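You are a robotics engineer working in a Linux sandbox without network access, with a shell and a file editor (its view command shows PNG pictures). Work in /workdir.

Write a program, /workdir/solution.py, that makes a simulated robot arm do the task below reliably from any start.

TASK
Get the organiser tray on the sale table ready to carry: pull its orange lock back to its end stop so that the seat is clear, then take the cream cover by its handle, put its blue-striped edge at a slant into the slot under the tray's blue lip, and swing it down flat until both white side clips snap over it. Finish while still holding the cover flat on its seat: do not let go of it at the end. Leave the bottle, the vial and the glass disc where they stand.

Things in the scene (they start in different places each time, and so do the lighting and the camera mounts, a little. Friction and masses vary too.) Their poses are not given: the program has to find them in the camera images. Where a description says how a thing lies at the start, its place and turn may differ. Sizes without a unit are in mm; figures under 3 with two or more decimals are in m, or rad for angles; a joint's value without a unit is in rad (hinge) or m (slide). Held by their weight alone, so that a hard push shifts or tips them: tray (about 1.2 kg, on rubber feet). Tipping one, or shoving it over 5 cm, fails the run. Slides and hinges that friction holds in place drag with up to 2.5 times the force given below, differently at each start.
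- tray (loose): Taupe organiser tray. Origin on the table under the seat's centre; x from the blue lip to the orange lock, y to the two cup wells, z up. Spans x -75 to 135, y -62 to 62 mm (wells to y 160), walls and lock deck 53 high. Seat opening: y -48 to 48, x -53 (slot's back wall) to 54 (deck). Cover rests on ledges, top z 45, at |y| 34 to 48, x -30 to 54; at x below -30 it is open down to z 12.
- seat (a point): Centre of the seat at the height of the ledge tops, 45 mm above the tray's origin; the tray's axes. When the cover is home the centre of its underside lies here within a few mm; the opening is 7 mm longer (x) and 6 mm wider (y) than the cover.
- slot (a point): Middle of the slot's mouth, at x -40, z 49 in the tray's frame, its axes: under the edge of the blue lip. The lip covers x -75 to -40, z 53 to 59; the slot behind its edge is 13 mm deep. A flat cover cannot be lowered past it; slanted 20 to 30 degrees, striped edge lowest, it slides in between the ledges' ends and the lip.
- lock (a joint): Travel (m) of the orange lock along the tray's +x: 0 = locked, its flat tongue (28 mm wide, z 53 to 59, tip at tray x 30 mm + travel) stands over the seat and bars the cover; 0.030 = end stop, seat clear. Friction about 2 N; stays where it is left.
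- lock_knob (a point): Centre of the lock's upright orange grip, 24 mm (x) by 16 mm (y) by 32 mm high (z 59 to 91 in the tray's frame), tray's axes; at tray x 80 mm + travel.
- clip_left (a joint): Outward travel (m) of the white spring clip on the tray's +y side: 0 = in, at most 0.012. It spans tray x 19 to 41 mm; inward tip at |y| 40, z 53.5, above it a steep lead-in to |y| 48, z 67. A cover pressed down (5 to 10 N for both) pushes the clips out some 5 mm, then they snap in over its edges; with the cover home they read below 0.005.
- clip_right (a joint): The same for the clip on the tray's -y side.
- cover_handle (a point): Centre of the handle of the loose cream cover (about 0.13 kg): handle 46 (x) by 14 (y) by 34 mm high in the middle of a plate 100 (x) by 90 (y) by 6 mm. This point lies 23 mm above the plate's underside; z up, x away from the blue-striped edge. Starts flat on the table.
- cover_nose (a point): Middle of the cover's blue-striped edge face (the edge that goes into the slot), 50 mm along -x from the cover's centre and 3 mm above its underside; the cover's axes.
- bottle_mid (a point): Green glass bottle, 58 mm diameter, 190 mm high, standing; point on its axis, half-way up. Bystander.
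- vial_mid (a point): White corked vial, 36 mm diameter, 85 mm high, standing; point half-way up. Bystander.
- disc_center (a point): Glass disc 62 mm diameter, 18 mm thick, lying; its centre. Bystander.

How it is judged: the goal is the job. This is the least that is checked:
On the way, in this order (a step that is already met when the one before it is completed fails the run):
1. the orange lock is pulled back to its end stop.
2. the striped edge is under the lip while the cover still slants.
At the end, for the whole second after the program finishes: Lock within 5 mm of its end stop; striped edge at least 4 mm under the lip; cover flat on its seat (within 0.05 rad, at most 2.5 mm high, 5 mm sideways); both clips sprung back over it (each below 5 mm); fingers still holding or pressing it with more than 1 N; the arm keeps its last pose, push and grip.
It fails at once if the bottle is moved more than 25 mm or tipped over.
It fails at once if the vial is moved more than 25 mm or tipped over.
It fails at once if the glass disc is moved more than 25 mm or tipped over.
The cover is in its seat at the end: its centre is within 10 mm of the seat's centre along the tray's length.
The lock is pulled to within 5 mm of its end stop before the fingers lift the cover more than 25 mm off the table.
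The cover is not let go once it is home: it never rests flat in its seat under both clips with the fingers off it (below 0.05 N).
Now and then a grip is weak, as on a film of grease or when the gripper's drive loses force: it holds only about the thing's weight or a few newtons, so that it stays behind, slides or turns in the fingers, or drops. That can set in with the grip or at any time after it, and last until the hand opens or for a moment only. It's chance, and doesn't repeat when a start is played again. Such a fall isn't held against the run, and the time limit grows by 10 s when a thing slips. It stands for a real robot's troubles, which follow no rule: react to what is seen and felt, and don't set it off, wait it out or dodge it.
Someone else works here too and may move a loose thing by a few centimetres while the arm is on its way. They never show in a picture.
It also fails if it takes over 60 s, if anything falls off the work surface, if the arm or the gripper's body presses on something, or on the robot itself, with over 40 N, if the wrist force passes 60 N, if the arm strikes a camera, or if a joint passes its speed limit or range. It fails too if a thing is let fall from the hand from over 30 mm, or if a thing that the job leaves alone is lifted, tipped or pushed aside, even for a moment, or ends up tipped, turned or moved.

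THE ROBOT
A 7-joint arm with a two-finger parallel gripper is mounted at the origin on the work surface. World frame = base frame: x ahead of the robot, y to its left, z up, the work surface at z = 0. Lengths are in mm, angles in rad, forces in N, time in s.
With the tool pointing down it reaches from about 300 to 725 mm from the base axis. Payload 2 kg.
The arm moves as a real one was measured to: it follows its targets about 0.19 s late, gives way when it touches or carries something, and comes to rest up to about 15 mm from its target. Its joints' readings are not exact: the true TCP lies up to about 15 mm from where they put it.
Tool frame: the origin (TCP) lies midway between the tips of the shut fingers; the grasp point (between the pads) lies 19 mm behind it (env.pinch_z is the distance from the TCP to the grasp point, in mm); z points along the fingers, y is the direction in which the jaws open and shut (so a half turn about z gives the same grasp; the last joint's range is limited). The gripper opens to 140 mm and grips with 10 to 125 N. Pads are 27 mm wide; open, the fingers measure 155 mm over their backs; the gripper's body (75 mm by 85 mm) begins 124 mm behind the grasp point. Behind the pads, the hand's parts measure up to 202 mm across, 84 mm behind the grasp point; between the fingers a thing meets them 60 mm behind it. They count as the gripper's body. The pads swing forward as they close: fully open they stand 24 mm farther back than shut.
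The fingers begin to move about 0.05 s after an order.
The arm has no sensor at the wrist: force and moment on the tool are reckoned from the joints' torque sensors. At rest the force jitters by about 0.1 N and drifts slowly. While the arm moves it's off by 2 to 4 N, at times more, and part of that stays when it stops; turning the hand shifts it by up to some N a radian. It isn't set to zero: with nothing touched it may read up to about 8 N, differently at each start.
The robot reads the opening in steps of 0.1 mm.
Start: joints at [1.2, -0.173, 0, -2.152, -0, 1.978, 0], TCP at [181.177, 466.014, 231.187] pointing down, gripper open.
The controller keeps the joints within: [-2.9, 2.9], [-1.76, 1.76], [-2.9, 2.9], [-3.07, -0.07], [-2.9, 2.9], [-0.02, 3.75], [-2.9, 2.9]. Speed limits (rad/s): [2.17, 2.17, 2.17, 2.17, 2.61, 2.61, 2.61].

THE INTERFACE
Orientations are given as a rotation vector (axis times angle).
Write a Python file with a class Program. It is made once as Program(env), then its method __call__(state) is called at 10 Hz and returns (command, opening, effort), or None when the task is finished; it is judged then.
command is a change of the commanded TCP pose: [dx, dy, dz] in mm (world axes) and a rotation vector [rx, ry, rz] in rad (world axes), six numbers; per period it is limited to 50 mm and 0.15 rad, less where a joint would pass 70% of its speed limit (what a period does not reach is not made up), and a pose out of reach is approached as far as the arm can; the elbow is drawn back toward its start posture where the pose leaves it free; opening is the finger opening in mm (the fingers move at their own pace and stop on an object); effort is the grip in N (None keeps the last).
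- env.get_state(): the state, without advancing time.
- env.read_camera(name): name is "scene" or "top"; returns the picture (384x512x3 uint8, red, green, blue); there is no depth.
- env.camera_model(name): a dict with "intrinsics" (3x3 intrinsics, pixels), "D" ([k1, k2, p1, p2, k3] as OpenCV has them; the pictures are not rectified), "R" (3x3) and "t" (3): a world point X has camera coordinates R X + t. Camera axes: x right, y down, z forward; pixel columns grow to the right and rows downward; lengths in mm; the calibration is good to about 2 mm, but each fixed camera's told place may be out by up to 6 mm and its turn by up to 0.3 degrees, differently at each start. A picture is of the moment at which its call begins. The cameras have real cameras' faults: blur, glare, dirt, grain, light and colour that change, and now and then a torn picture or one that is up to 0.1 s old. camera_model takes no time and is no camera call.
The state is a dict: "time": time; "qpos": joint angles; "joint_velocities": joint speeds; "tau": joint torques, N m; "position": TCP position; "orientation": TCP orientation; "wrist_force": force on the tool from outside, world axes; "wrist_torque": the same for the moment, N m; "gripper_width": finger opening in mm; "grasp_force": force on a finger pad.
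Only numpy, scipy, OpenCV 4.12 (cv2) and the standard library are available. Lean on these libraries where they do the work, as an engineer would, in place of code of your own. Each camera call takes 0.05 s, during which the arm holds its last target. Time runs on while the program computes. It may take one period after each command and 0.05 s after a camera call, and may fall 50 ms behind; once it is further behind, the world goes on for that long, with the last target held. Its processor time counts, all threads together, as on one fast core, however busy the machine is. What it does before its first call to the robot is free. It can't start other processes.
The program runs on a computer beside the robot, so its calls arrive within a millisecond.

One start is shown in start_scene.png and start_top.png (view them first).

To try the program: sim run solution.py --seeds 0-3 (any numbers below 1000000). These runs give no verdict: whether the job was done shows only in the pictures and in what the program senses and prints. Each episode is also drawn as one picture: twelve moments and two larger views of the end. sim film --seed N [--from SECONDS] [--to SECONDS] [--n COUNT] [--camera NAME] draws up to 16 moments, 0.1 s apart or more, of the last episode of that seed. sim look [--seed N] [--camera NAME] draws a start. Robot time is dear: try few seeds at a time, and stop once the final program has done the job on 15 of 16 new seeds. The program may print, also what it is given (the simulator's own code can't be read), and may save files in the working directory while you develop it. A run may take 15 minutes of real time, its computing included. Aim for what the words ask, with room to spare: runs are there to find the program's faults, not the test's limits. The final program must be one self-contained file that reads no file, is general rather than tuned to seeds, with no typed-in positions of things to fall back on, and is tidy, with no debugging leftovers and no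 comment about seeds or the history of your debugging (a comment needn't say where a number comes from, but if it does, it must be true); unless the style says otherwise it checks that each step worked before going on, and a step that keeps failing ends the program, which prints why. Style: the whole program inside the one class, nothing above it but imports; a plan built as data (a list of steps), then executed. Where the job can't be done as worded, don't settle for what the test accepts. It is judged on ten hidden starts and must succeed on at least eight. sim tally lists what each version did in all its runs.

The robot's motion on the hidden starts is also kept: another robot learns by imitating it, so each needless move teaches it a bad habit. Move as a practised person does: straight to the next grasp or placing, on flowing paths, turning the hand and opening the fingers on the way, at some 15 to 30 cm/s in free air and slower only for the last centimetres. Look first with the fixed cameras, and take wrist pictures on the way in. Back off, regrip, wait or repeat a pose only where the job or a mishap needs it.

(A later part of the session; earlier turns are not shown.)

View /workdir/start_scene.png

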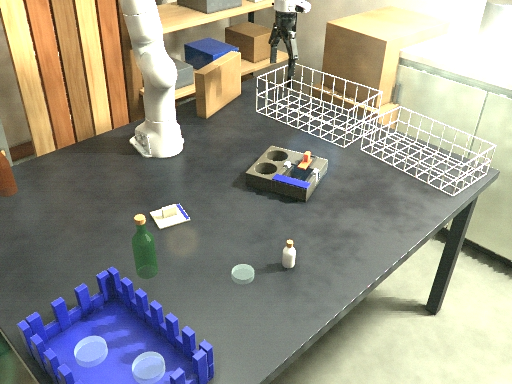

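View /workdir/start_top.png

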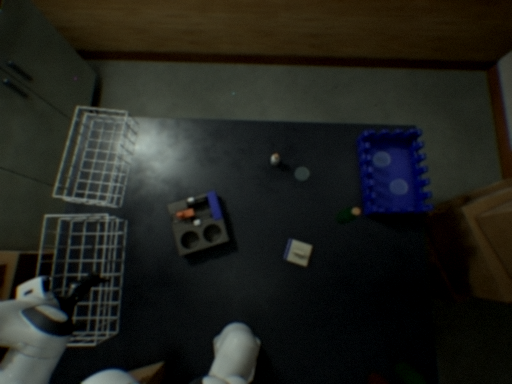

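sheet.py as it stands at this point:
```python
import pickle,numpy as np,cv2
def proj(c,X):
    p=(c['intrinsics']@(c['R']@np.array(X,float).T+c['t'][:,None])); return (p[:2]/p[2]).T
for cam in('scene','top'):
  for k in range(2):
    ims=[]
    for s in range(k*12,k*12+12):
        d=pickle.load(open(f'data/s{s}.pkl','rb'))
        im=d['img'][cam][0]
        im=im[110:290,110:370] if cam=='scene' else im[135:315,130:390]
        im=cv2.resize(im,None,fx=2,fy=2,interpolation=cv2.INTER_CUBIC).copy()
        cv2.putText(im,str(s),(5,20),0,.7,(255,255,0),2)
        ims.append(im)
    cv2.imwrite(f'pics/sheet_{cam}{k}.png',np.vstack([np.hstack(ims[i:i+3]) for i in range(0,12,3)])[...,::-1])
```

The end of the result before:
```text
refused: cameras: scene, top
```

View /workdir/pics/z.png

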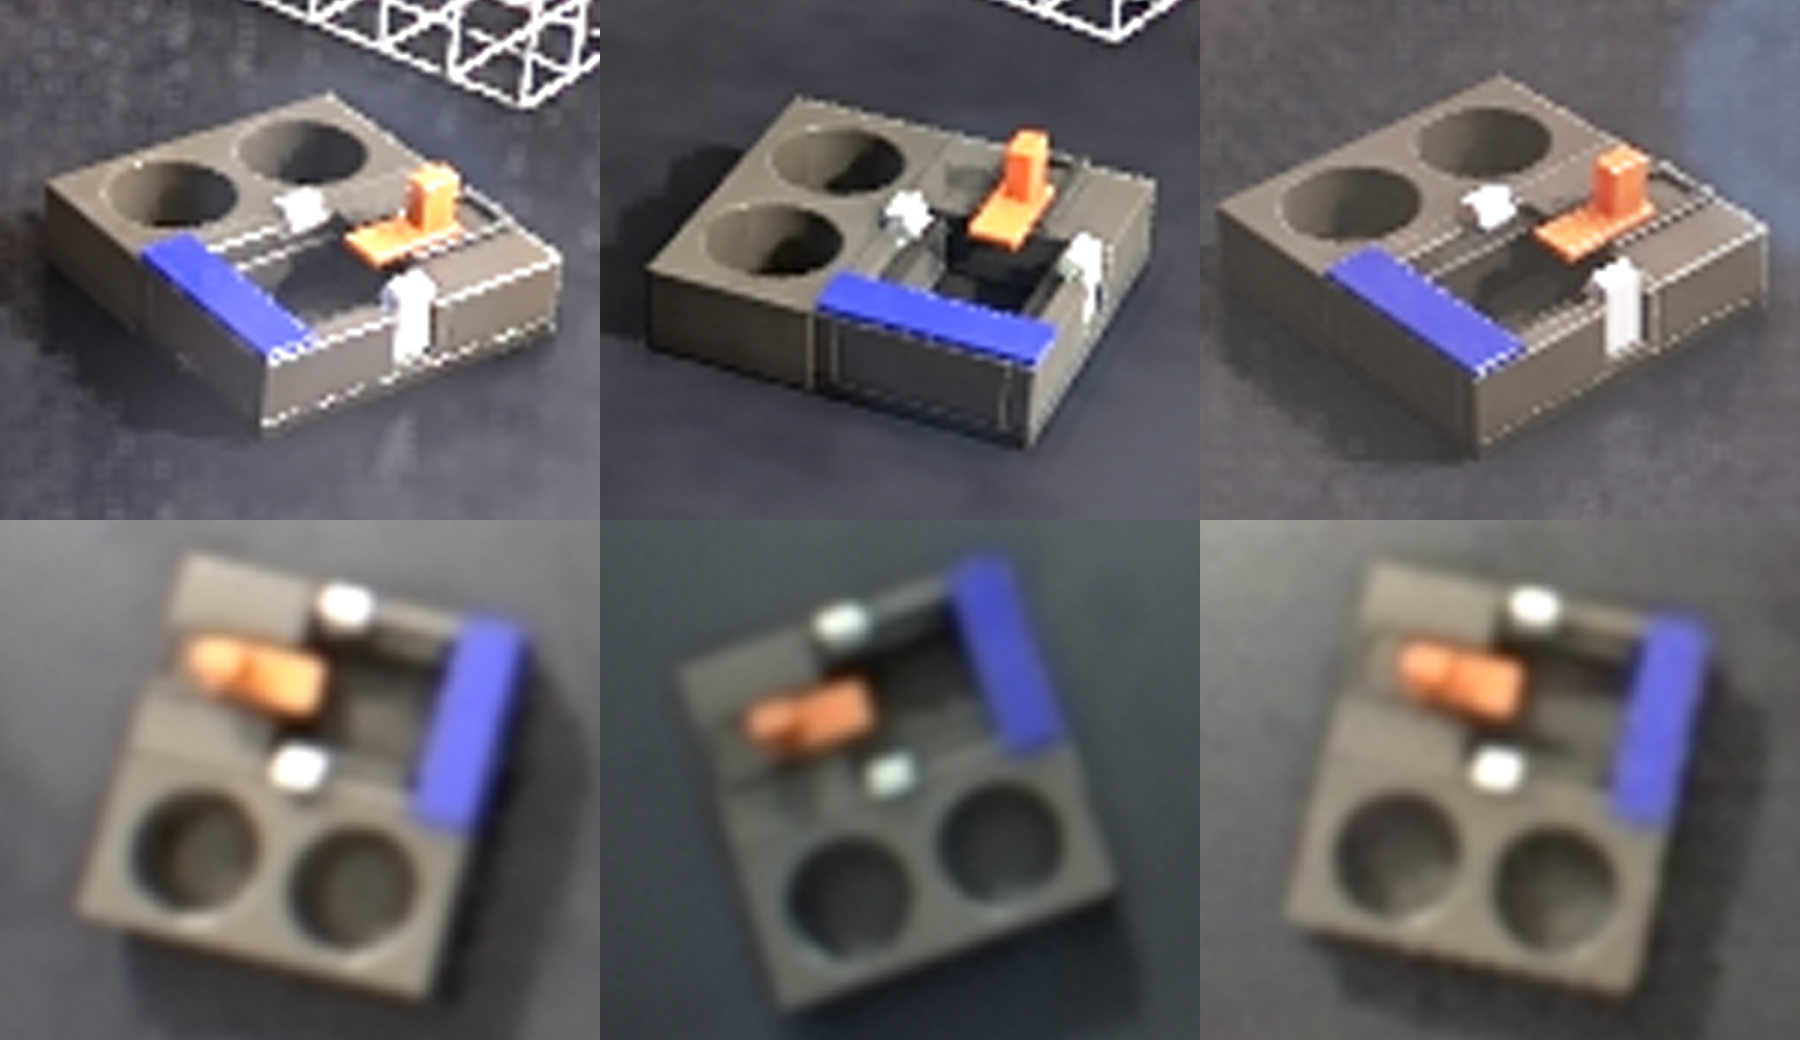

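```bash
cd /workdir; cat > vis.py <<'E'
import cv2
import numpy as np
from scipy import sparse
from scipy.spatial.transform import Rotation


class Program:
    CAMERAS = ("scene", "top")
    BLUR = {"scene": 0.5, "top": 1.0}   # optical blur, pixels
    SUB = 4                             # rendered samples per pixel side
    PAINT = {"table": (75, 75, 80), "taupe": (115, 108, 95), "hollow": (45, 43, 40), "well": (45, 43, 40),
             "ledge": (80, 76, 68), "blue": (65, 70, 200), "white": (235, 235, 235), "orange": (235, 130, 70),
             "cream": (225, 220, 195), "handle": (215, 210, 185), "stripe": (85, 85, 190), "black": (25, 25, 25)}
    # Boxes as (paint, x0, x1, y0, y1, z0, z1) in each body's own frame.
    BOXES = {
        "tray": [("taupe", -75, -53, -48, 48, 2, 53), ("taupe", 54, 135, -48, 48, 2, 53),
                 ("taupe", -75, 135, -62, -48, 2, 53), ("taupe", -75, 135, 48, 160, 2, 53),
                 ("hollow", -52.8, 53.8, -47.8, 47.8, 2, 12), ("hollow", 53.7, 53.9, -48, 48, 12, 53),
                 ("hollow", -53, 54, 47.7, 47.9, 12, 53),
                 ("ledge", -30, 54, -48, -34, 12, 45), ("ledge", -30, 54, 34, 48, 12, 45),
                 ("blue", -75, -40, -62, 62, 53, 59),
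                 ("white", 19, 41, 44, 62, 53.5, 63), ("white", 19, 41, -62, -44, 53.5, 63),
                 ("white", 19, 41, -66, -62, 20, 63)],
        "lock": [("orange", 30, 98, -14, 14, 53, 59), ("orange", 68, 92, -8, 8, 59, 91)],
        "cover": [("cream", -50, 50, -45, 45, 0, 6), ("stripe", -50, -38, -45, 45, 6, 6.3),
                  ("handle", -23, 23, -7, 7, 6, 40)]}
    WELLS = ((-20, 111, 39), (80, 111, 39))   # x, y, radius

    # ---------------------------------------------------------------- geometry

    @staticmethod
    def pose(xyz=(0, 0, 0), turn=(0, 0, 0)):
        """4x4 pose from a position and a rotation vector."""
        T = np.eye(4)
        T[:3, :3] = cv2.Rodrigues(np.array(turn, float))[0]
        T[:3, 3] = xyz
        return T

    @staticmethod
    def log(T):
        """Position and rotation vector of a pose, as six numbers."""
        return np.r_[T[:3, 3], Rotation.from_matrix(T[:3, :3]).as_rotvec()]

    @staticmethod
    def apply(T, points):
        return np.asarray(points, float) @ T[:3, :3].T + T[:3, 3]

    @staticmethod
    def adjoint(T):
        """Carries a small motion (shift, turn) from T's frame to its parent's."""
        R = T[:3, :3]
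        return np.block([[R, np.cross(T[:3, 3], R.T).T], [np.zeros((3, 3)), R]])

    def pixels(self, cam, T, points):
        """Image positions of points given in the frame T."""
        p = self.apply(np.linalg.inv(self.est[cam]) @ T, points) @ self.K[cam].T
        return p[..., :2] / p[..., 2:]

    @staticmethod
    def box_faces(boxes):
        """Faces as (paint, side, corners, outward normal)."""
        faces = []
        for paint, *limits in boxes:
            limits = np.reshape(limits, (3, 2))
            for axis, end in np.ndindex(3, 2):
                corners = np.empty((4, 3))
                corners[:, axis] = limits[axis, end]
                corners[:, axis - 1] = limits[axis - 1, [0, 0, 1, 1]]
                corners[:, axis - 2] = limits[axis - 2, [0, 1, 1, 0]]
                faces.append((paint, 2 * axis + end, corners, np.eye(3)[axis] * (2 * end - 1)))
        return faces

    def build_models(self):
        self.faces = {name: self.box_faces(boxes) for name, boxes in self.BOXES.items()}
        a = np.linspace(0, 2 * np.pi, 24, endpoint=False)
        for x, y, r in self.WELLS:
            rim = np.c_[x + r * np.cos(a), y + r * np.sin(a), np.full(a.size, 53.2)]
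            self.faces["tray"].append(("well", 5, rim, np.array([0, 0, 1.0])))

    # ------------------------------------------------------------------ vision

    def window(self, cam, name, T, margin):
        """Image rectangle (u0, v0, u1, v1) round a body."""
        p = self.pixels(cam, T, np.vstack([f[2] for f in self.faces[name]]))
        lo = np.clip(p.min(0) - margin, 0, (504, 376)).astype(int)
        hi = np.clip(p.max(0) + margin + 1, lo + 8, (512, 384)).astype(int)
        return (*lo, *hi)

    def render(self, cam, bodies, window):
        """Supersampled patch labels and inverse depth, and each label's (body, paint, side)."""
        u0, v0, u1, v1 = window
        S = self.SUB
        K = np.array([[S, 0, S * (0.5 - u0) - 0.5], [0, S, S * (0.5 - v0) - 0.5], [0, 0, 1]]) @ self.K[cam]
        rays = np.linalg.inv(K)
        size = np.array([u1 - u0, v1 - v0]) * S
        label, near = np.zeros(size[::-1], np.uint8), np.zeros(size[::-1], np.float32)
        us, vs = np.arange(size[0], dtype=np.float32), np.arange(size[1], dtype=np.float32)[:, None]
        patches = {(None, "table", 5): 0}
        view = np.linalg.inv(self.est[cam])
        for name, T in bodies.items():
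            M = view @ T
            eye = -M[:3, :3].T @ M[:3, 3]
            for paint, side, corners, normal in self.faces[name]:
                height = (eye - corners[0]) @ normal
                if height < 20:
                    continue
                p = self.apply(M, corners) @ K.T
                p = p[:, :2] / p[:, 2:]
                a, b = np.maximum(p.min(0), 0).astype(int), np.minimum(p.max(0) + 2, size).astype(int)
                if a[0] >= b[0] or a[1] >= b[1]:
                    continue
                part = np.s_[a[1]:b[1], a[0]:b[0]]
                inside = np.zeros((b - a)[::-1], np.uint8)
                cv2.fillConvexPoly(inside, np.rint((p - a) * 16).astype(np.int32), 1, cv2.LINE_8, 4)
                cu, cv, c0 = (-(M[:3, :3] @ normal) @ rays / height).astype(np.float32)
                depth = cu * us[part[1]] + (cv * vs[part[0]] + c0)
                shown = inside.view(bool) & (depth > near[part])
                np.copyto(near[part], depth, where=shown)
                label[part][shown] = patches.setdefault((name, paint, side), len(patches))
        return label, near, list(patches), rays

    @staticmethod
    def smooth(image, sigma):
        size = 2 * int(2.5 * sigma + 0.5) + 1
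        return cv2.GaussianBlur(image, (size, size), sigma, borderType=cv2.BORDER_REPLICATE).reshape(image.shape)

    def detail(self, image, seen, sigma=3.0):
        """The image less its local mean over the pixels seen: drops glare and shading."""
        seen = seen[..., None]
        return (image - self.smooth(image * seen, sigma) / (self.smooth(seen, sigma) + 1e-4)) * seen

    def compare(self, cam, picture, seen, name, bodies):
        """Linearised match of a rendered body to the picture, with every patch's colour left free.

        Returns information matrix and gradient for a small motion in the body's frame, the share of
        the picture's detail that the model explains, and the likeness to the body's own paints.
        """
        S, T = self.SUB, bodies[name]
        u0, v0, u1, v1 = window = self.window(cam, name, T, 5)
        h, w = v1 - v0, u1 - u0
        label, near, patches, rays = self.render(cam, bodies, window)
        cell = (np.arange(h * S) // S * w)[:, None] + np.arange(w * S) // S
        n = len(patches)
        share = np.bincount((cell * n + label).ravel(), minlength=h * w * n).astype(np.float32).reshape(h, w, n) / S**2
        own = np.array([p[0] == name for p in patches])
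        body = share @ own.astype(np.float32)
        seen = seen[v0:v1, u0:u1] * (cv2.dilate(body, np.ones((7, 7), np.uint8)) > 0)
        if (body * seen).sum() < 25:
            return np.zeros((6, 6)), np.zeros(6), 0.0, None
        used = seen.ravel() > 0
        blur = float(np.hypot(self.BLUR[cam], 0.6))
        A = self.detail(self.smooth(share, blur), seen).reshape(-1, n)[used]
        y = self.detail(self.smooth(picture[v0:v1, u0:u1], 0.6), seen).reshape(-1, 3)[used]
        weight = np.ones((len(y), 1), np.float32)
        for _ in range(2):
            gram = (A * weight).T @ A + 0.02 * np.eye(n, dtype=np.float32)
            colours = np.linalg.solve(gram, (A * weight).T @ y)
            miss = y - A @ colours
            square = (miss**2).mean(1, keepdims=True)
            weight = 1 / (1 + square / (6 * np.median(square) + 4))
        # Each of the body's edges changes a pixel by its colour step times its speed across the image.
        M = np.linalg.inv(self.est[cam]) @ T
        J = 0
        for axis, (dv, du) in enumerate(((0, 1), (1, 0))):
            v, u = np.nonzero(label[dv:, du:] != label[:h * S - dv, :w * S - du])
            a, b = label[v, u], label[v + dv, u + du]
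            mine = own[np.where(near[v, u] > near[v + dv, u + du], a, b)]
            v, u, a, b = v[mine], u[mine], a[mine], b[mine]
            inverse = np.maximum(near[v, u], near[v + dv, u + du])[:, None]
            ray = np.c_[u, v, np.ones(len(u))] @ rays.T
            push = (self.K[cam][axis, axis] * inverse * (np.eye(3)[axis] - ray[:, [axis]] * (0, 0, 1))) @ M[:3, :3]
            flow = np.c_[push, np.cross((ray / inverse - M[:3, 3]) @ M[:3, :3], push)]
            change = ((colours[a] - colours[b])[:, :, None] * flow[:, None]).reshape(-1, 18)
            J = J + sparse.coo_array((np.full(len(u), 1 / S), (cell[v, u], np.arange(len(u)))), (h * w, len(u))) @ change
        J = self.detail(self.smooth(J.astype(np.float32).reshape(h, w, 18), blur), seen).reshape(-1, 18)[used]
        J = ((J - A @ np.linalg.solve(gram, (A * weight).T @ J)) * np.sqrt(weight)).reshape(-1, 6).astype(float)
        noise = 20 * ((weight * square).mean() + 2)   # neighbouring pixels and colours err together
        painted = A @ np.array([self.PAINT[p[1]] for p in patches], np.float32)
        likeness = (painted * y).sum() / np.sqrt((painted**2).sum() * (y**2).sum() + 1)
        self.dbg = (window, used, y, miss, share, colours, patches)
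        return J.T @ J / noise, J.T @ (miss * np.sqrt(weight)).ravel() / noise, 1 - (miss**2).sum() / ((y**2).sum() + 1), likeness

    def features(self, image):
        """Local contrast of brightness, blue and red, squashed so that no single edge dominates."""
        mix = np.array([[.33, .33, .33], [-.6, -.6, 1.2], [1, -1, 0]], np.float32)
        f = self.smooth(cv2.transform(image, mix), 0.8)
        f = f - self.smooth(f, 4.0)
        return f / np.sqrt(self.smooth((f * f).sum(2), 5.0) + 100)[..., None]

    def search(self, name, pictures, centre, reach, yaws):
        """Best match of a body lying on the table, within reach of centre: (pose, score)."""
        cell, (half, level) = 4.0, {"tray": (160, 53), "cover": (76, 6)}[name]
        middle = np.array({"tray": (30, 49, 0), "cover": (0, 0, 0)}[name], float)
        scores = 0
        for cam, (picture, seen) in pictures.items():
            def overhead(image, radius, origin=(0, 0), fill=0):
                k = int(radius / cell)
                grid = np.array([[cell, 0, centre[0] - k * cell], [0, cell, centre[1] - k * cell], [0, 0, level], [0, 0, 1]])
                H = np.array([[1, 0, -origin[0]], [0, 1, -origin[1]], [0, 0, 1]]) @ self.K[cam] @ np.linalg.inv(self.est[cam])[:3] @ grid
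                return cv2.warpPerspective(image, H, (2 * k + 1, 2 * k + 1), flags=cv2.INTER_LINEAR | cv2.WARP_INVERSE_MAP,
                                           borderMode=cv2.BORDER_REPLICATE)
            field = self.features(overhead(picture, reach + half)) * overhead(seen, reach + half)[..., None]
            maps = []
            for yaw in yaws:
                T = self.pose((*centre, 0), (0, 0, yaw)) @ self.pose(-middle)
                window = self.window(cam, name, T, 3)
                label, _, patches, _ = self.render(cam, {name: T, "lock": T @ self.est["lock"]} if name == "tray" else {name: T}, window)
                paints = np.array([self.PAINT[p[1]] for p in patches], np.float32)
                drawn = cv2.resize(np.take(paints, label, 0), None, fx=1 / self.SUB, fy=1 / self.SUB, interpolation=cv2.INTER_AREA)
                template = self.features(overhead(drawn, half, window[:2]))
                maps.append(cv2.matchTemplate(field, template, cv2.TM_CCORR) / (template**2).sum())
            scores = scores + np.array(maps)
        k, row, col = np.unravel_index(scores.argmax(), scores.shape)
        xy = np.add(centre, (np.array([col, row]) - scores.shape[1] // 2) * cell)
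        self.scores = scores
        return self.pose((*xy, 0), (0, 0, yaws[k])) @ self.pose(-middle), scores.max() / len(pictures)
E
cat > t1.py <<'E'
import os; os.environ['OPENBLAS_NUM_THREADS']='1'
import pickle,time,numpy as np,cv2
cv2.setNumThreads(1)
from vis import Program
np.set_printoptions(precision=1,suppress=True,linewidth=200)
def load(s):
    d=pickle.load(open(f'data/s{s}.pkl','rb')); P=Program(); P.build_models(); P.K={};P.est={'lock':np.eye(4)}
    for c,m in d['cam'].items():
        P.K[c]=m['intrinsics']; T=np.eye(4);T[:3,:3]=m['R'];T[:3,3]=m['t'];P.est[c]=np.linalg.inv(T)
    return P,{c:(np.mean(d['img'][c],0).astype('f4'),np.ones((384,512),'f4')) for c in d['img']}
def fit(P,pics,c,name,T,n=10):
    C=np.diag([10,10,0,0,0,.1])**2
    for i in range(n):
        L,g,r2,lk=P.compare(c,*pics[c],name,{name:T,'lock':T} if name=='tray' else {name:T})
        S=np.linalg.solve(np.eye(6)+C@L,C); d=S@g; T=T@P.pose(d[:3],d[3:])
    return T,r2,lk,np.sqrt(np.diag(S))[[0,1,5]]*[1,1,57],d[[0,1,5]]*[1,1,57]
if __name__=='__main__':
  out={}
  for s in range(24):
    P,pics=load(s)
    for name in('tray','cover'):
        t=time.time(); T,sc=P.search(name,{'top':pics['top']},(520,0),340,np.radians(np.arange(0,360,10))); t1=time.time()-t
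        T,sc2=P.search(name,pics,P.apply(T,(30,49,0) if name=='tray' else (0,0,0))[:2],32,P.log(T)[5]+np.radians([a+b for a in(0,90,180,270) for b in(-5,0,5)]))
        l=f'{s} {name} sc {sc:.2f} {sc2:.2f} alt {P.scores.reshape(4,-1).max(1)*5} {t1:.2f}s'
        for c in pics:
            t=time.time(); F,r2,lk,sg,d=fit(P,pics,c,name,T); out[s,name,c]=F
            l+=f' | {P.log(F)[[0,1,5]]*[1,1,57.3]} r2 {r2:.2f} lk {lk:.2f} sg {sg} {(time.time()-t)*100:.0f}ms'
        print(l)
  pickle.dump(out,open('data/fits.pkl','wb'))
E
python3 t1.py
```

```text
0 tray sc 0.84 0.45 alt [4.5 1.2 0.8 1.3] 0.33s | [552.7 148.1  69.7] r2 0.71 lk 0.48 sg [0.2 0.2 0.1] 10ms | [571.2 134.1  70.5] r2 0.79 lk 0.80 sg [0.3 0.3 0.2] 9ms
0 cover sc 0.82 0.48 alt [4.8 4.  4.1 4.3] 0.21s | [ 654.7  -54.2 -175.2] r2 0.85 lk 0.68 sg [0.2 0.2 0.4] 3ms | [ 664.6  -64.1 -174.6] r2 0.89 lk 0.83 sg [0.4 0.3 0.4] 2ms
1 tray sc 0.80 0.73 alt [7.3 2.5 2.  2.5] 0.34s | [630.1 154.6 108. ] r2 0.75 lk 0.64 sg [0.2 0.1 0.1] 10ms | [622.5 165.1 108.1] r2 0.81 lk 0.78 sg [0.3 0.2 0.1] 9ms
1 cover sc 0.86 0.75 alt [7.5 6.  6.4 6. ] 0.20s | [ 490.2 -294.   -42.5] r2 0.89 lk 0.93 sg [0.2 0.1 0.2] 3ms | [ 485.7 -284.5  -43.2] r2 0.91 lk 0.92 sg [0.2 0.2 0.3] 3ms
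2 tray sc 0.78 0.65 alt [6.5 1.9 1.2 1.8] 0.33s | [527.2 181.4  72.9] r2 0.73 lk 0.53 sg [0.2 0.2 0.1] 9ms | [537.6 175.6  73.4] r2 0.81 lk 0.84 sg [0.2 0.2 0.1] 8ms
2 cover sc 0.88 0.71 alt [7.1 5.1 5.5 5.1] 0.20s | [ 508.5 -151.2  -77.1] r2 0.89 lk 0.69 sg [0.2 0.2 0.2] 3ms | [ 517.2 -156.4  -78. ] r2 0.94 lk 0.93 sg [0.2 0.2 0.3] 2ms
3 tray sc 0.81 0.77 alt [7.7 2.3 1.7 2.5] 0.33s | [523.1  48.2  93.1] r2 0.70 lk 0.53 sg [0.2 0.2 0.1] 10ms | [519.9  52.   93. ] r2 0.81 lk 0.83 sg [0.2 0.2 0.1] 7ms
3 cover sc 0.87 0.83 alt [8.3 5.8 5.9 5.6] 0.20s | [ 449.8 -177.3  -96. ] r2 0.92 lk 0.60 sg [0.2 0.1 0.2] 3ms | [ 447.8 -176.6  -96. ] r2 0.96 lk 0.93 sg [0.2 0.2 0.3] 2ms
4 tray sc 0.80 0.66 alt [6.6 1.9 1.2 1.6] 0.34s | [483.8 122.2  72.6] r2 0.73 lk 0.51 sg [0.2 0.2 0.1] 10ms | [496.  118.5  72.8] r2 0.76 lk 0.79 sg [0.2 0.2 0.1] 9ms
4 cover sc 0.85 0.70 alt [7.  5.  5.4 5.2] 0.21s | [ 506.4 -132.7   24.8] r2 0.87 lk 0.60 sg [0.3 0.2 0.3] 3ms | [ 517.4 -130.4   24. ] r2 0.91 lk 0.92 sg [0.2 0.3 0.3] 3ms
5 tray sc 0.84 0.78 alt [7.8 2.3 1.6 2.8] 0.34s | [596.3  16.   81.1] r2 0.65 lk 0.59 sg [0.2 0.2 0.1] 11ms | [597.4  20.5  81. ] r2 0.80 lk 0.83 sg [0.3 0.3 0.2] 8ms
5 cover sc 0.89 0.87 alt [8.7 6.5 6.3 6. ] 0.21s | [ 538.5 -158.3 -101.8] r2 0.88 lk 0.87 sg [0.3 0.3 0.4] 3ms | [ 541.6 -154.6 -102.5] r2 0.93 lk 0.93 sg [0.3 0.3 0.3] 2ms
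6 tray sc 0.68 0.54 alt [5.4 1.9 1.3 1.6] 0.34s | [497.1 189.5  85.2] r2 0.82 lk 0.27 sg [0.2 0.2 0.1] 11ms | [497.  186.9  85.1] r2 0.80 lk 0.81 sg [0.3 0.2 0.1] 9ms
6 cover sc 0.86 0.77 alt [7.7 5.9 6.1 6.1] 0.21s | [ 554.3 -192.5   15.1] r2 0.88 lk 0.38 sg [0.2 0.1 0.3] 3ms | [ 552.9 -194.    14.7] r2 0.97 lk 0.95 sg [0.2 0.2 0.2] 2ms
7 tray sc 0.85 0.61 alt [6.1 1.8 1.2 1.8] 0.34s | [526.1 159.5  78.2] r2 0.74 lk 0.50 sg [0.2 0.2 0.1] 10ms | [532.3 148.1  79.1] r2 0.77 lk 0.80 sg [0.3 0.2 0.1] 9ms
7 cover sc 0.88 0.63 alt [6.3 5.  5.2 5.2] 0.20s | [465.2 -76.2 169.1] r2 0.86 lk 0.63 sg [0.3 0.2 0.4] 3ms | [472.1 -84.1 169.5] r2 0.90 lk 0.91 sg [0.5 0.2 0.4] 2ms
8 tray sc 0.76 0.51 alt [5.1 2.1 1.6 1.6] 0.32s | [498.5 172.3 101.5] r2 0.78 lk 0.40 sg [0.2 0.2 0.1] 9ms | [483.4 181.1 101.2] r2 0.83 lk 0.85 sg [0.2 0.2 0.1] 8ms
8 cover sc 0.81 0.71 alt [7.1 5.8 6.1 6.1] 0.19s | [ 539.5 -276.1  120.1] r2 0.90 lk 0.71 sg [0.2 0.1 0.2] 3ms | [ 526.7 -273.4  119.8] r2 0.95 lk 0.94 sg [0.4 0.2 0.3] 2ms
9 tray sc 0.84 0.65 alt [6.5 2.1 1.4 2.2] 0.33s | [452.   64.9 100.8] r2 0.70 lk 0.62 sg [0.2 0.2 0.1] 10ms | [464.9  60.4 101. ] r2 0.76 lk 0.75 sg [0.3 0.2 0.2] 8ms
9 cover sc 0.70 0.59 alt [5.9 4.4 4.4 4.9] 0.20s | [ 578.6 -162.3  -85.7] r2 0.78 lk 0.68 sg [0.2 0.2 0.3] 3ms | [ 591.9 -166.3  -87. ] r2 0.89 lk 0.81 sg [0.4 0.3 0.4] 2ms
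10 tray sc 0.76 0.69 alt [6.9 2.1 1.6 2.3] 0.34s | [611.8   9.   75.4] r2 0.67 lk 0.51 sg [0.2 0.2 0.1] 11ms | [606.9   0.6  75.7] r2 0.80 lk 0.83 sg [0.3 0.3 0.1] 8ms
10 cover sc 0.84 0.79 alt [7.9 5.7 6.4 6. ] 0.20s | [ 459.6 -238.8   53.3] r2 0.92 lk 0.67 sg [0.2 0.2 0.2] 2ms | [ 455.4 -245.6   53.4] r2 0.95 lk 0.91 sg [0.3 0.2 0.3] 2ms
11 tray sc 0.69 0.70 alt [7.  2.3 1.6 2.1] 0.33s | [565.6 151.4  70.5] r2 0.72 lk 0.55 sg [0.2 0.2 0.1] 10ms | [565.  157.6  71.3] r2 0.75 lk 0.74 sg [0.3 0.3 0.2] 10ms
11 cover sc 0.80 0.83 alt [8.3 5.8 5.8 5.4] 0.21s | [ 550.7 -252.1 -106.1] r2 0.89 lk 0.65 sg [0.2 0.1 0.2] 3ms | [ 551.  -247.5 -106.3] r2 0.96 lk 0.93 sg [0.3 0.3 0.3] 2ms
12 tray sc 0.80 0.59 alt [5.9 2.1 1.5 2. ] 0.33s | [570.3 183.8  76.8] r2 0.62 lk 0.58 sg [0.3 0.3 0.1] 10ms | [557.9 196.6  77.1] r2 0.76 lk 0.75 sg [0.3 0.2 0.1] 9ms
12 cover sc 0.83 0.77 alt [7.7 5.9 6.1 6.2] 0.21s | [ 580.5 -285.8  -35.4] r2 0.87 lk 0.91 sg [0.3 0.1 0.2] 3ms | [ 575.9 -279.4  -36.1] r2 0.89 lk 0.90 sg [0.3 0.3 0.5] 3ms
13 tray sc 0.76 0.71 alt [7.1 2.2 1.4 2.1] 0.32s | [493.5 157.2  80. ] r2 0.68 lk 0.57 sg [0.3 0.2 0.1] 10ms | [496.9 163.1  80.3] r2 0.78 lk 0.80 sg [0.3 0.3 0.2] 8ms
13 cover sc 0.86 0.81 alt [8.1 6.4 6.1 6.1] 0.19s | [477.4 -65.5 -68.1] r2 0.92 lk 0.72 sg [0.2 0.2 0.2] 3ms | [483.2 -59.1 -68.4] r2 0.92 lk 0.92 sg [0.3 0.3 0.3] 2ms
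14 tray sc 0.71 0.74 alt [7.4 2.4 1.5 2.1] 0.33s | [647.7 165.6 104.5] r2 0.71 lk 0.57 sg [0.2 0.2 0.1] 10ms | [650.  162.2 104.4] r2 0.72 lk 0.73 sg [0.3 0.3 0.2] 8ms
14 cover sc 0.87 0.86 alt [8.6 6.3 6.4 6.2] 0.19s | [ 609.5 -302.   -67.7] r2 0.90 lk 0.69 sg [0.1 0.1 0.2] 3ms | [ 612.6 -300.8  -68.1] r2 0.91 lk 0.91 sg [0.3 0.2 0.3] 2ms
15 tray sc 0.80 0.79 alt [7.9 2.2 1.6 2.6] 0.30s | [480.  186.5  70.8] r2 0.69 lk 0.66 sg [0.2 0.2 0.1] 8ms | [477.2 185.5  71.8] r2 0.73 lk 0.73 sg [0.3 0.3 0.2] 8ms
15 cover sc 0.86 0.88 alt [8.8 6.4 6.2 5.9] 0.19s | [ 537.1 -331.2 -176.4] r2 0.88 lk 0.77 sg [0.2 0.2 0.2] 3ms | [ 535.8 -330.4 -176.1] r2 0.95 lk 0.94 sg [0.3 0.2 0.3] 2ms
16 tray sc 0.79 0.69 alt [6.9 1.9 1.4 2.5] 0.30s | [548.6   3.   83.5] r2 0.69 lk 0.65 sg [0.2 0.2 0.1] 10ms | [536.2  -2.7  83.8] r2 0.80 lk 0.84 sg [0.3 0.3 0.1] 8ms
16 cover sc 0.88 0.68 alt [6.8 5.4 5.5 5.5] 0.18s | [ 591.5 -306.1 -179.9] r2 0.86 lk 0.76 sg [0.2 0.1 0.2] 3ms | [ 580.9 -313.2 -179.5] r2 0.94 lk 0.93 sg [0.5 0.2 0.3] 2ms
17 tray sc 0.73 0.55 alt [5.5 2.1 1.4 1.7] 0.33s | [642.6  37.2  84.8] r2 0.73 lk 0.31 sg [0.2 0.1 0.1] 11ms | [631.6  46.2  84.8] r2 0.81 lk 0.84 sg [0.3 0.2 0.1] 8ms
17 cover sc 0.86 0.76 alt [7.6 5.7 5.9 6.3] 0.21s | [ 449.6 -318.    39.9] r2 0.88 lk 0.61 sg [0.3 0.2 0.3] 3ms | [ 437.9 -308.6   39. ] r2 0.95 lk 0.92 sg [0.2 0.2 0.2] 3ms
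18 tray sc 0.78 0.74 alt [7.4 2.3 1.9 2.8] 0.33s | [525.  106.6  72.5] r2 0.68 lk 0.63 sg [0.2 0.2 0.1] 10ms | [517.  107.7  73.4] r2 0.78 lk 0.72 sg [0.3 0.2 0.1] 9ms
18 cover sc 0.80 0.78 alt [7.8 5.9 6.6 5.9] 0.19s | [ 544.9 -208.   133.6] r2 0.92 lk 0.79 sg [0.2 0.1 0.2] 3ms | [ 537.2 -203.6  133.9] r2 0.87 lk 0.87 sg [0.6 0.3 0.5] 2ms
19 tray sc 0.74 0.55 alt [5.5 1.6 1.1 1.5] 0.34s | [529.6 168.7  71.8] r2 0.75 lk 0.52 sg [0.2 0.2 0.1] 10ms | [546.3 167.2  72.4] r2 0.74 lk 0.78 sg [0.3 0.3 0.2] 9ms
19 cover sc 0.85 0.53 alt [5.3 4.9 4.2 4.4] 0.20s | [461.3 -91.6  56.8] r2 0.90 lk 0.67 sg [0.2 0.2 0.3] 3ms | [478.4 -89.4  57.2] r2 0.95 lk 0.95 sg [0.2 0.2 0.2] 2ms
20 tray sc 0.83 0.72 alt [7.2 2.  1.4 2.5] 0.34s | [441.9 128.6  90.4] r2 0.74 lk 0.56 sg [0.2 0.2 0.1] 10ms | [432.3 131.   91. ] r2 0.78 lk 0.84 sg [0.2 0.2 0.1] 7ms
20 cover sc 0.90 0.85 alt [8.5 6.3 6.1 5.6] 0.20s | [ 491.8 -334.   -90.7] r2 0.93 lk 0.66 sg [0.1 0.1 0.2] 3ms | [ 485.5 -335.9  -90.8] r2 0.97 lk 0.95 sg [0.2 0.2 0.2] 2ms
21 tray sc 0.76 0.62 alt [6.2 1.5 0.9 1.5] 0.33s | [609.4  53.   73.3] r2 0.69 lk 0.52 sg [0.2 0.2 0.1] 10ms | [619.1  52.1  73.4] r2 0.78 lk 0.83 sg [0.3 0.3 0.2] 8ms
21 cover sc 0.89 0.74 alt [7.4 5.4 6.3 5.7] 0.20s | [ 543.9 -184.1  -48.6] r2 0.89 lk 0.73 sg [0.2 0.1 0.2] 2ms | [ 553.3 -183.3  -49.1] r2 0.91 lk 0.92 sg [0.2 0.2 0.3] 2ms
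22 tray sc 0.67 0.53 alt [5.3 1.7 1.2 1.5] 0.32s | [511.1 106.   95.8] r2 0.83 lk 0.29 sg [0.2 0.1 0.1] 9ms | [513.5 100.   95.9] r2 0.80 lk 0.84 sg [0.3 0.3 0.2] 7ms
22 cover sc 0.87 0.53 alt [5.3 4.6 4.1 5.1] 0.19s | [ 579.2 -162.2 -135.9] r2 0.86 lk 0.14 sg [0.3 0.2 0.4] 2ms | [ 582.4 -168.4 -137.2] r2 0.96 lk 0.95 sg [0.5 0.2 0.2] 2ms
23 tray sc 0.71 0.64 alt [6.4 2.1 1.4 1.7] 0.32s | [598.4 209.6  74.3] r2 0.73 lk 0.41 sg [0.2 0.2 0.1] 10ms | [599.9 204.4  74.2] r2 0.74 lk 0.75 sg [0.3 0.3 0.2] 8ms
23 cover sc 0.88 0.81 alt [8.1 6.6 6.9 6.7] 0.19s | [ 603.4 -245.1  112.9] r2 0.92 lk 0.67 sg [0.1 0.1 0.2] 3ms | [ 603.8 -249.2  112.7] r2 0.97 lk 0.95 sg [0.3 0.2 0.2] 2ms
```

```bash
cd /workdir; cat > t2.py <<'E'
from t1 import *
fits=pickle.load(open('data/fits.pkl','rb'))
rows=[]
for name,z,x0,x1,y0,y1,k in(('tray',53,-100,160,-100,180,2),('cover',6,-65,65,-70,70,4)):
  row=[]
  for c in('scene','top'):
    acc=[]
    for s in range(24):
        if c=='scene' and s in(6,17,22):continue
        P,pics=load(s); T=fits[s,name,c]
        X,Y=np.meshgrid(np.arange(x0,x1,1/k),np.arange(y1,y0,-1/k))
        uv=P.pixels(c,T,np.dstack([X,Y,X*0+z])).astype('f4')
        acc.append(cv2.remap(pics[c][0],uv[...,0],uv[...,1],cv2.INTER_CUBIC))
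    im=np.mean(acc,0); im=np.clip(im*(1.4 if name=='tray' else 1),0,255).astype('uint8')
    for x in range(-100,200,20):
        if x0<x<x1: cv2.putText(im,str(x),(int((x-x0)*k)-8,12),0,.35,(255,255,0))
        for y in range(-100,200,20):
            cv2.circle(im,(int((x-x0)*k),int((y1-y)*k)),1,(255,0,0),-1); cv2.putText(im,str(y),(0,int((y1-y)*k)+3),0,.35,(255,255,0))
    row.append(im)
  rows.append(np.hstack(row))
cv2.imwrite('pics/z.png',np.vstack(rows)[...,::-1])
E
python3 t2.py
```

View /workdir/pics/z.png

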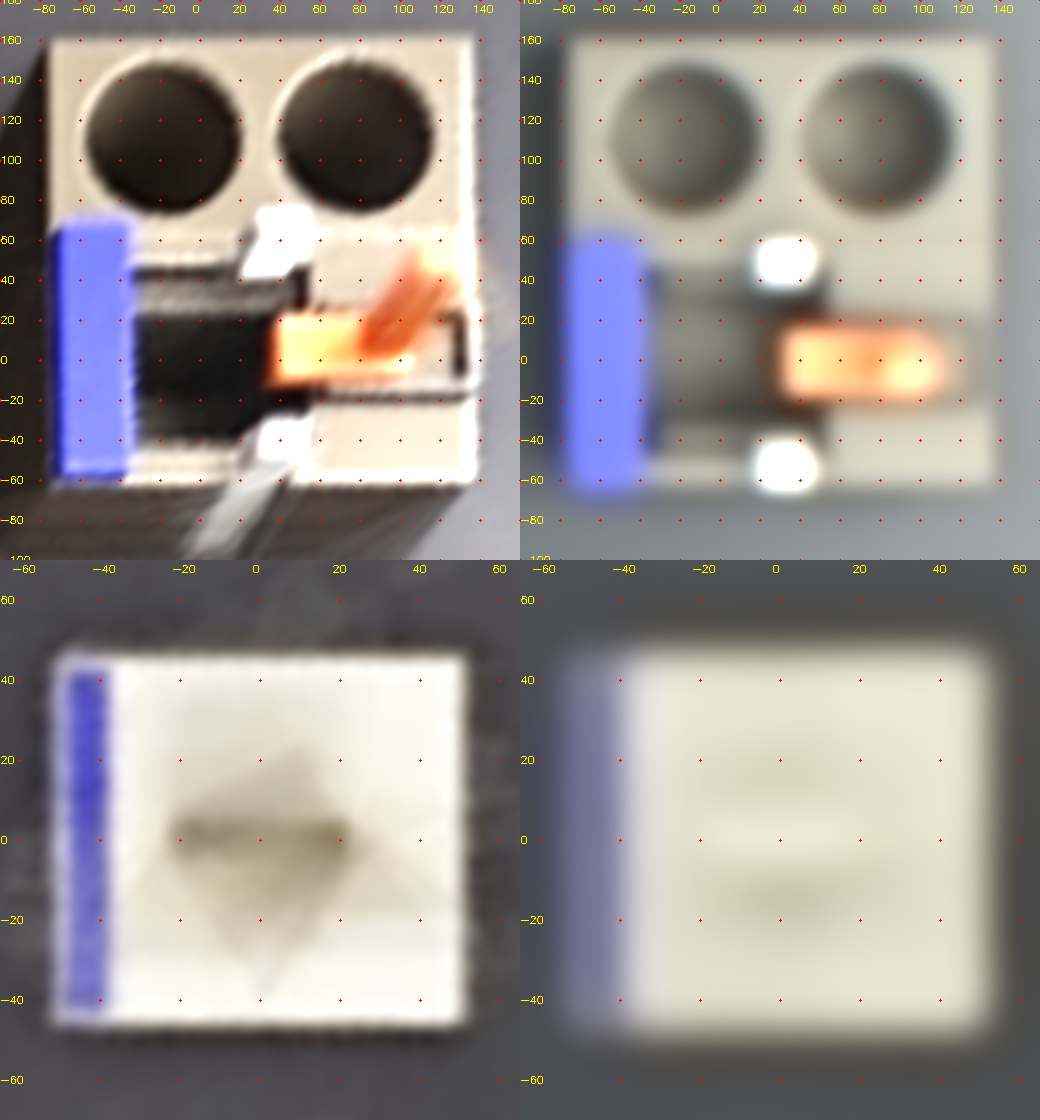

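```bash
cd /workdir; cat > t3.py <<'E'
from t1 import *
from multiprocessing import Pool
import sys
fits=pickle.load(open('data/fits.pkl','rb'))
seeds=[0,1,2,3,4,7,9,11,12,13,15,16,18,20,21,23]
D={s:load(s) for s in seeds}
p0=dict(gam=1.6,bs=.5,bt=1.,w0=-18,w1=78,wy=111,wr=38,cy0=43,cy1=62,cz=65,oy=65,oz=20,lx=98,ry0=15,ry1=20,rz=58,ex=128,sx0=-50,sx1=-38,sy=45,z0=2)
step=dict(gam=.3,bs=.15,bt=.15,oz=3,lx=2)
def ev(a):
    p,s=a; P,pics=D[s]; g=lambda k:p[k]
    P.BLUR={'scene':p['bs'],'top':p['bt']}
    B={k:list(v) for k,v in Program.BOXES.items()}
    B['tray']=[b[:5]+(p['z0'],b[6]) if b[0]=='taupe' else b for b in B['tray'][:-3]]+[("white",19,41,p['cy0'],p['cy1'],53.5,p['cz']),("white",19,41,-p['cy1'],-p['cy0'],53.5,p['cz']),("white",19,41,-p['oy'],-62,p['oz'],p['cz']-3),
      ("ledge",54,135,p['ry0'],p['ry1'],53,p['rz']),("ledge",54,135,-p['ry1'],-p['ry0'],53,p['rz']),("ledge",p['ex'],135,-15,15,53,p['rz'])]
    B['lock'][0]=("orange",30,p['lx'],-14,14,53,59)
    B['cover'][1]=("stripe",p['sx0'],p['sx1'],-p['sy'],p['sy'],6,6.3)
    P.BOXES=B;P.WELLS=((p['w0'],p['wy'],p['wr']),(p['w1'],p['wy'],p['wr']));P.build_models()
    q={c:(255*(v[0]/255)**p['gam'],v[1]) for c,v in pics.items()}
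    r=[]
    for n in('tray','cover'):
        for c in q:
            T,r2,*_=fit(P,q,c,n,fits[s,n,c],2); r.append(r2)
    return r
with Pool(4) as pool:
    f=lambda p:np.mean(pool.map(ev,[(p,s) for s in seeds]),0)
    sc=lambda r:np.log(1-r).sum()
    for gm in (1,1.3,1.6,1.9,2.2): print(gm,f({**p0,'gam':gm})*100)
    best=f(p0)
    for it in range(3):
        for k in p0:
            for sg in(1,-1):
                while 1:
                    p={**p0,k:round(p0[k]+sg*step.get(k,1),2)}; r=f(p)
                    if sc(r)<sc(best)-1e-3 and p['bs']>0: p0,best=p,r
                    else: break
        print(best*100,p0)
E
time python3 t3.py
```

```text
1 [76.3 82.2 88.5 92.2]
1.3 [75.4 83.7 88.7 92. ]
1.6 [74.  84.5 88.7 91.6]
1.9 [72.6 84.9 88.3 90.8]
2.2 [71.3 84.9 88.  90. ]
[77.6 86.6 90.3 92.3] {'gam': 1.3, 'bs': 0.05, 'bt': 1.0, 'w0': -18, 'w1': 79, 'wy': 110, 'wr': 38, 'cy0': 40, 'cy1': 59, 'cz': 64, 'oy': 63, 'oz': 26, 'lx': 100, 'ry0': 15, 'ry1': 23, 'rz': 58, 'ex': 124, 'sx0': -48, 'sx1': -39, 'sy': 45, 'z0': 2}
[78.1 86.8 90.3 92.3] {'gam': 1.3, 'bs': 0.2, 'bt': 1.0, 'w0': -17, 'w1': 79, 'wy': 110, 'wr': 38, 'cy0': 41, 'cy1': 60, 'cz': 64, 'oy': 63, 'oz': 26, 'lx': 100, 'ry0': 16, 'ry1': 24, 'rz': 58, 'ex': 124, 'sx0': -48, 'sx1': -39, 'sy': 45, 'z0': 2}
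[78.1 86.8 90.3 92.3] {'gam': 1.3, 'bs': 0.2, 'bt': 1.0, 'w0': -17, 'w1': 79, 'wy': 110, 'wr': 38, 'cy0': 41, 'cy1': 60, 'cz': 64, 'oy': 63, 'oz': 26, 'lx': 100, 'ry0': 16, 'ry1': 24, 'rz': 58, 'ex': 124, 'sx0': -48, 'sx1': -39, 'sy': 45, 'z0': 2}

real	0m41.461s
user	2m31.014s
sys	0m0.824s
```

```bash
cd /workdir; python3 - <<'E'
import pickle,numpy as np
from vis import Program as P
from scipy.spatial.transform import Rotation as Ro
np.set_printoptions(precision=3,suppress=True,linewidth=200)
log,pics,cams=pickle.load(open('data/exp1.pkl','rb'))
h=np.pi/2
DH=[(0,333,0),(0,0,-h),(0,316,h),(82.5,0,h),(-82.5,384,-h),(0,0,h),(88,0,h)]
for tag,st,_ in pics:
    T=np.eye(4)
    for (a,d,al),q in zip(DH,st['qpos']): T=T@P.pose((a,0,0),(al,0,0))@P.pose((0,0,d),(0,0,q))
    print(P.log(np.linalg.inv(T)@P.pose(st['position'],st['orientation'])),st['qpos'])
E
cat > body.py <<'E'
    # -------------------------------------------------------------- estimation

    def arm_frames(self):
        """The seven joints' frames, from their readings."""
        frames, T = [], np.eye(4)
        for (a, d, alpha), q in zip(self.LINKS, self.state["qpos"]):
            T = T @ self.pose((a, 0, 0), (alpha, 0, 0)) @ self.pose((0, 0, d), (0, 0, q))
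            frames.append(T)
        return frames

    def sense(self, state):
        """Takes in a robot state; the hand's error drifts a little with the way it has come."""
        self.state = state
        reading = self.pose(state["position"], state["orientation"])
        step = self.log(np.linalg.inv(self.reading) @ reading)
        way = np.linalg.norm(step[:3]) + 150 * np.linalg.norm(step[3:])
        self.loosen("hand", np.sqrt(way / 100) * np.array(self.HAND_DRIFT))
        self.reading, self.frames = reading, self.arm_frames()
        self.screws = np.array([self.adjoint(T)[:, 5] for T in self.frames]).T

    def where(self, name):
        """Best estimate of a body's pose in the world."""
        if name == "hand":
            error = self.screws @ self.offsets
            return self.pose(error[:3], error[3:]) @ self.reading @ self.est["hand"]
        return self.where(self.parent[name]) @ self.est[name] if name in self.parent else self.est[name]

    def sensitivity(self, name, T):
        """How a body moves, in the frame T, with each of the estimated quantities."""
        H = self.sensitivity(self.parent[name], T) if name in self.parent else np.zeros((6, len(self.cov)))
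        H[:, self.block[name]] = self.adjoint(np.linalg.inv(T) @ self.where(name))
        if name == "hand":
            H[:, self.block["joints"]] = self.adjoint(np.linalg.inv(T)) @ self.screws
        return H

    def loosen(self, name, sigmas):
        self.cov[self.block[name], self.block[name]] += np.diag(np.square(sigmas))

    def place(self, name, T, sigmas):
        """Starts a loose body's estimate afresh."""
        self.parent.pop(name, None)
        self.est[name] = T
        self.cov[self.block[name]] = self.cov[:, self.block[name]] = 0
        self.loosen(name, sigmas)

    def update(self, H, information, evidence, noise):
        """Kalman update, the measurement given as an information matrix and vector."""
        gain = self.cov @ H.T @ np.linalg.inv(np.eye(6) + information @ (H @ self.cov @ H.T + noise))
        change = gain @ evidence
        self.cov = self.cov - gain @ information @ H @ self.cov
        self.cov = (self.cov + self.cov.T) / 2
        self.offsets += change[self.block["joints"]]
        for name in self.est:
            self.est[name] = self.est[name] @ self.pose(*change[self.block[name]].reshape(2, 3))

    def constrain(self, name, other, relative, sigmas):
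        """Contact shows that a body lies at this pose in another's frame, on the axes with a finite sigma."""
        T = self.where(other) @ relative
        information = np.diag(np.array(sigmas, float)**-2)
        gap = self.log(np.linalg.inv(T) @ self.where(name))
        self.update(self.sensitivity(name, T) - self.sensitivity(other, T), information, -information @ gap, 0)

    def attach_cover(self):
        """From now on the cover is estimated relative to the hand."""
        T = self.where("cover")
        F = np.eye(len(self.cov))
        F[self.block["cover"]] -= self.sensitivity("hand", T)
        self.cov = F @ self.cov @ F.T
        self.est["cover"] = np.linalg.inv(self.where("hand")) @ T
        self.parent["cover"] = "hand"

    def shoot(self, cam):
        """A picture, and a mask of the pixels that the arm does not hide."""
        self.sense(self.env.get_state())
        picture = self.tone[cam][self.env.read_camera(cam)]
        gap = self.state["gripper_width"] / 2
        tip = np.sqrt(100**2 - (gap - 5)**2) - 100   # the pads draw back as they open
        self.faces["hand"] = self.box_faces([("black", -13.5, 13.5, y, y + self.PAD, tip - 70, tip)
                                             for y in (gap, -gap - self.PAD)])
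        seen, hand = np.ones(picture.shape[:2], np.uint8), self.where("hand")
        linkage = [(x, s * y, z) for x in (-21, 21) for s in (-1, 1)
                   for y, z in ((gap + 25, tip - 68), (gap + 35, tip - 82), (gap / 2 + 68, -170))]
        cv2.fillConvexPoly(seen, cv2.convexHull(self.pixels(cam, hand, linkage).astype(np.int32)), 0)
        for joint, a, b, radius in self.ARM_BULK:
            T = self.frames[joint]
            ends = self.pixels(cam, T, (a, b)).astype(int)
            depth = self.apply(np.linalg.inv(self.est[cam]) @ T, (a, b))[:, 2].min()
            cv2.line(seen, tuple(ends[0]), tuple(ends[1]), 0, int(2 * radius * self.K[cam][0, 0] / depth))
        return picture, seen.astype(np.float32)

    def bodies(self, name, motion):
        """Poses of all drawn bodies after a small motion of one of them and of what moves with it."""
        poses = {n: self.where(n) for n in ("tray", "lock", "cover", "hand")}
        move = poses[name] @ self.pose(motion[:3], motion[3:]) @ np.linalg.inv(poses[name])
        group = {name, *(n for n, p in self.parent.items() if p == name)}
        if self.parent.get(name) == "hand":
            group.add("hand")
        return {n: move @ T if n in group else T for n, T in poses.items()}

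    def first_guess(self, cam, view, name, spread):
        """The likely motion that shifts a body's image onto its best match nearby."""
        T = self.where(name)
        middle = np.mean([f[2][0] for f in self.faces[name]], 0)
        flow = np.array([self.pixels(cam, T @ self.pose(d[:3], d[3:]), middle) - self.pixels(cam, T, middle)
                         for d in 1e-3 * np.eye(6)]).T * 1e3
        scatter = flow @ spread @ flow.T + 0.1 * np.eye(2)
        reach = min(int(3 * np.sqrt(scatter.diagonal().max())), 14)
        u0, v0, u1, v1 = window = self.window(cam, name, T, 5)
        if reach < 3 or min(u0, v0, 512 - u1, 384 - v1) < reach:
            return np.zeros(6)
        template = self.features(self.paint(cam, {name: T}, window)) * view[1][v0:v1, u0:u1, None]
        field = self.features(view[0][v0 - reach:v1 + reach, u0 - reach:u1 + reach])
        score = cv2.matchTemplate(field, template, cv2.TM_CCORR) / ((template**2).sum() + 1)
        shifts = np.dstack(np.meshgrid(*[np.arange(-reach, reach + 1)] * 2))
        score -= 0.01 * (shifts @ np.linalg.inv(scatter) * shifts).sum(2)
        return spread @ flow.T @ np.linalg.solve(scatter, shifts.reshape(-1, 2)[score.argmax()])

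    def fit(self, cam, view, name, spread, motion):
        """Gauss-Newton fit of a body to a picture: information matrix and vector, and the fit's quality."""
        for _ in range(6):
            information, gradient, quality = self.compare(cam, *view, name, self.bodies(name, motion))
            evidence = gradient + information @ motion
            last, motion = motion, spread @ np.linalg.solve(np.eye(6) + information @ spread, evidence)
            if (motion - last) @ information @ (motion - last) < 6:
                break
        return information, evidence, quality

    def observe(self, cam, view, name):
        """Corrects the estimates from one body's look in a picture. Returns whether the body was found."""
        T = self.where(name)
        H = self.sensitivity(name, T) - self.sensitivity(cam, T)
        stale = H[:, self.block["joints"]] @ self.state["joint_velocities"] * self.PICTURE_AGE
        noise = np.diag(np.square(self.FIT_ERROR[name])) + np.outer(stale, stale)
        spread = H @ self.cov @ H.T + noise
        slack = np.array(self.SLACK["held" if self.parent.get(name) == "hand" else name])
        loose = spread + np.diag(slack**2)
        if name == "hand":   # thin bright wires and glints would drown the dark fingers
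            view = cv2.morphologyEx(view[0], cv2.MORPH_OPEN, np.ones((3, 3), np.uint8)), view[1]
        information, evidence, quality = self.fit(cam, view, name, loose, self.first_guess(cam, view, name, loose))
        if quality is None:
            return None
        if quality < self.GOOD_FIT[name]:
            return False

        def support(prior):
            return evidence @ prior @ np.linalg.solve(np.eye(6) + information @ prior, evidence)

        if support(loose) - support(spread) > 16:   # it has slipped or been pushed
            self.loosen(name, slack)
        self.update(H, information, evidence, noise)
        return True
E
```

```text
[ -0.     -0.    350.866   0.      0.     -0.   ] [ 1.2   -0.174  0.    -2.155  0.     1.979 -0.   ]
[  0.     -0.    350.866   0.      0.      0.   ] [ 0.648  0.178 -0.239 -2.001  0.052  2.164 -1.18 ]
[  0.      0.    350.866   0.      0.      0.   ] [ 0.15   0.106 -0.072 -2.168  0.548  2.231 -1.837]
[  0.      0.    350.866   0.      0.     -0.   ] [ 0.437  0.23   0.019 -1.936 -0.326  2.003 -0.96 ]
[  0.     -0.    350.866   0.      0.     -0.   ] [ 0.075 -0.297 -0.165 -2.546 -0.074  2.233 -0.046]
[  0.     -0.    350.866   0.      0.     -0.   ] [ 0.004 -0.084 -0.097 -2.651 -0.034  2.554 -0.058]
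[  0.     -0.    350.866   0.      0.     -0.   ] [-0.052 -0.026 -0.04  -2.658 -0.021  2.622 -0.069]
```

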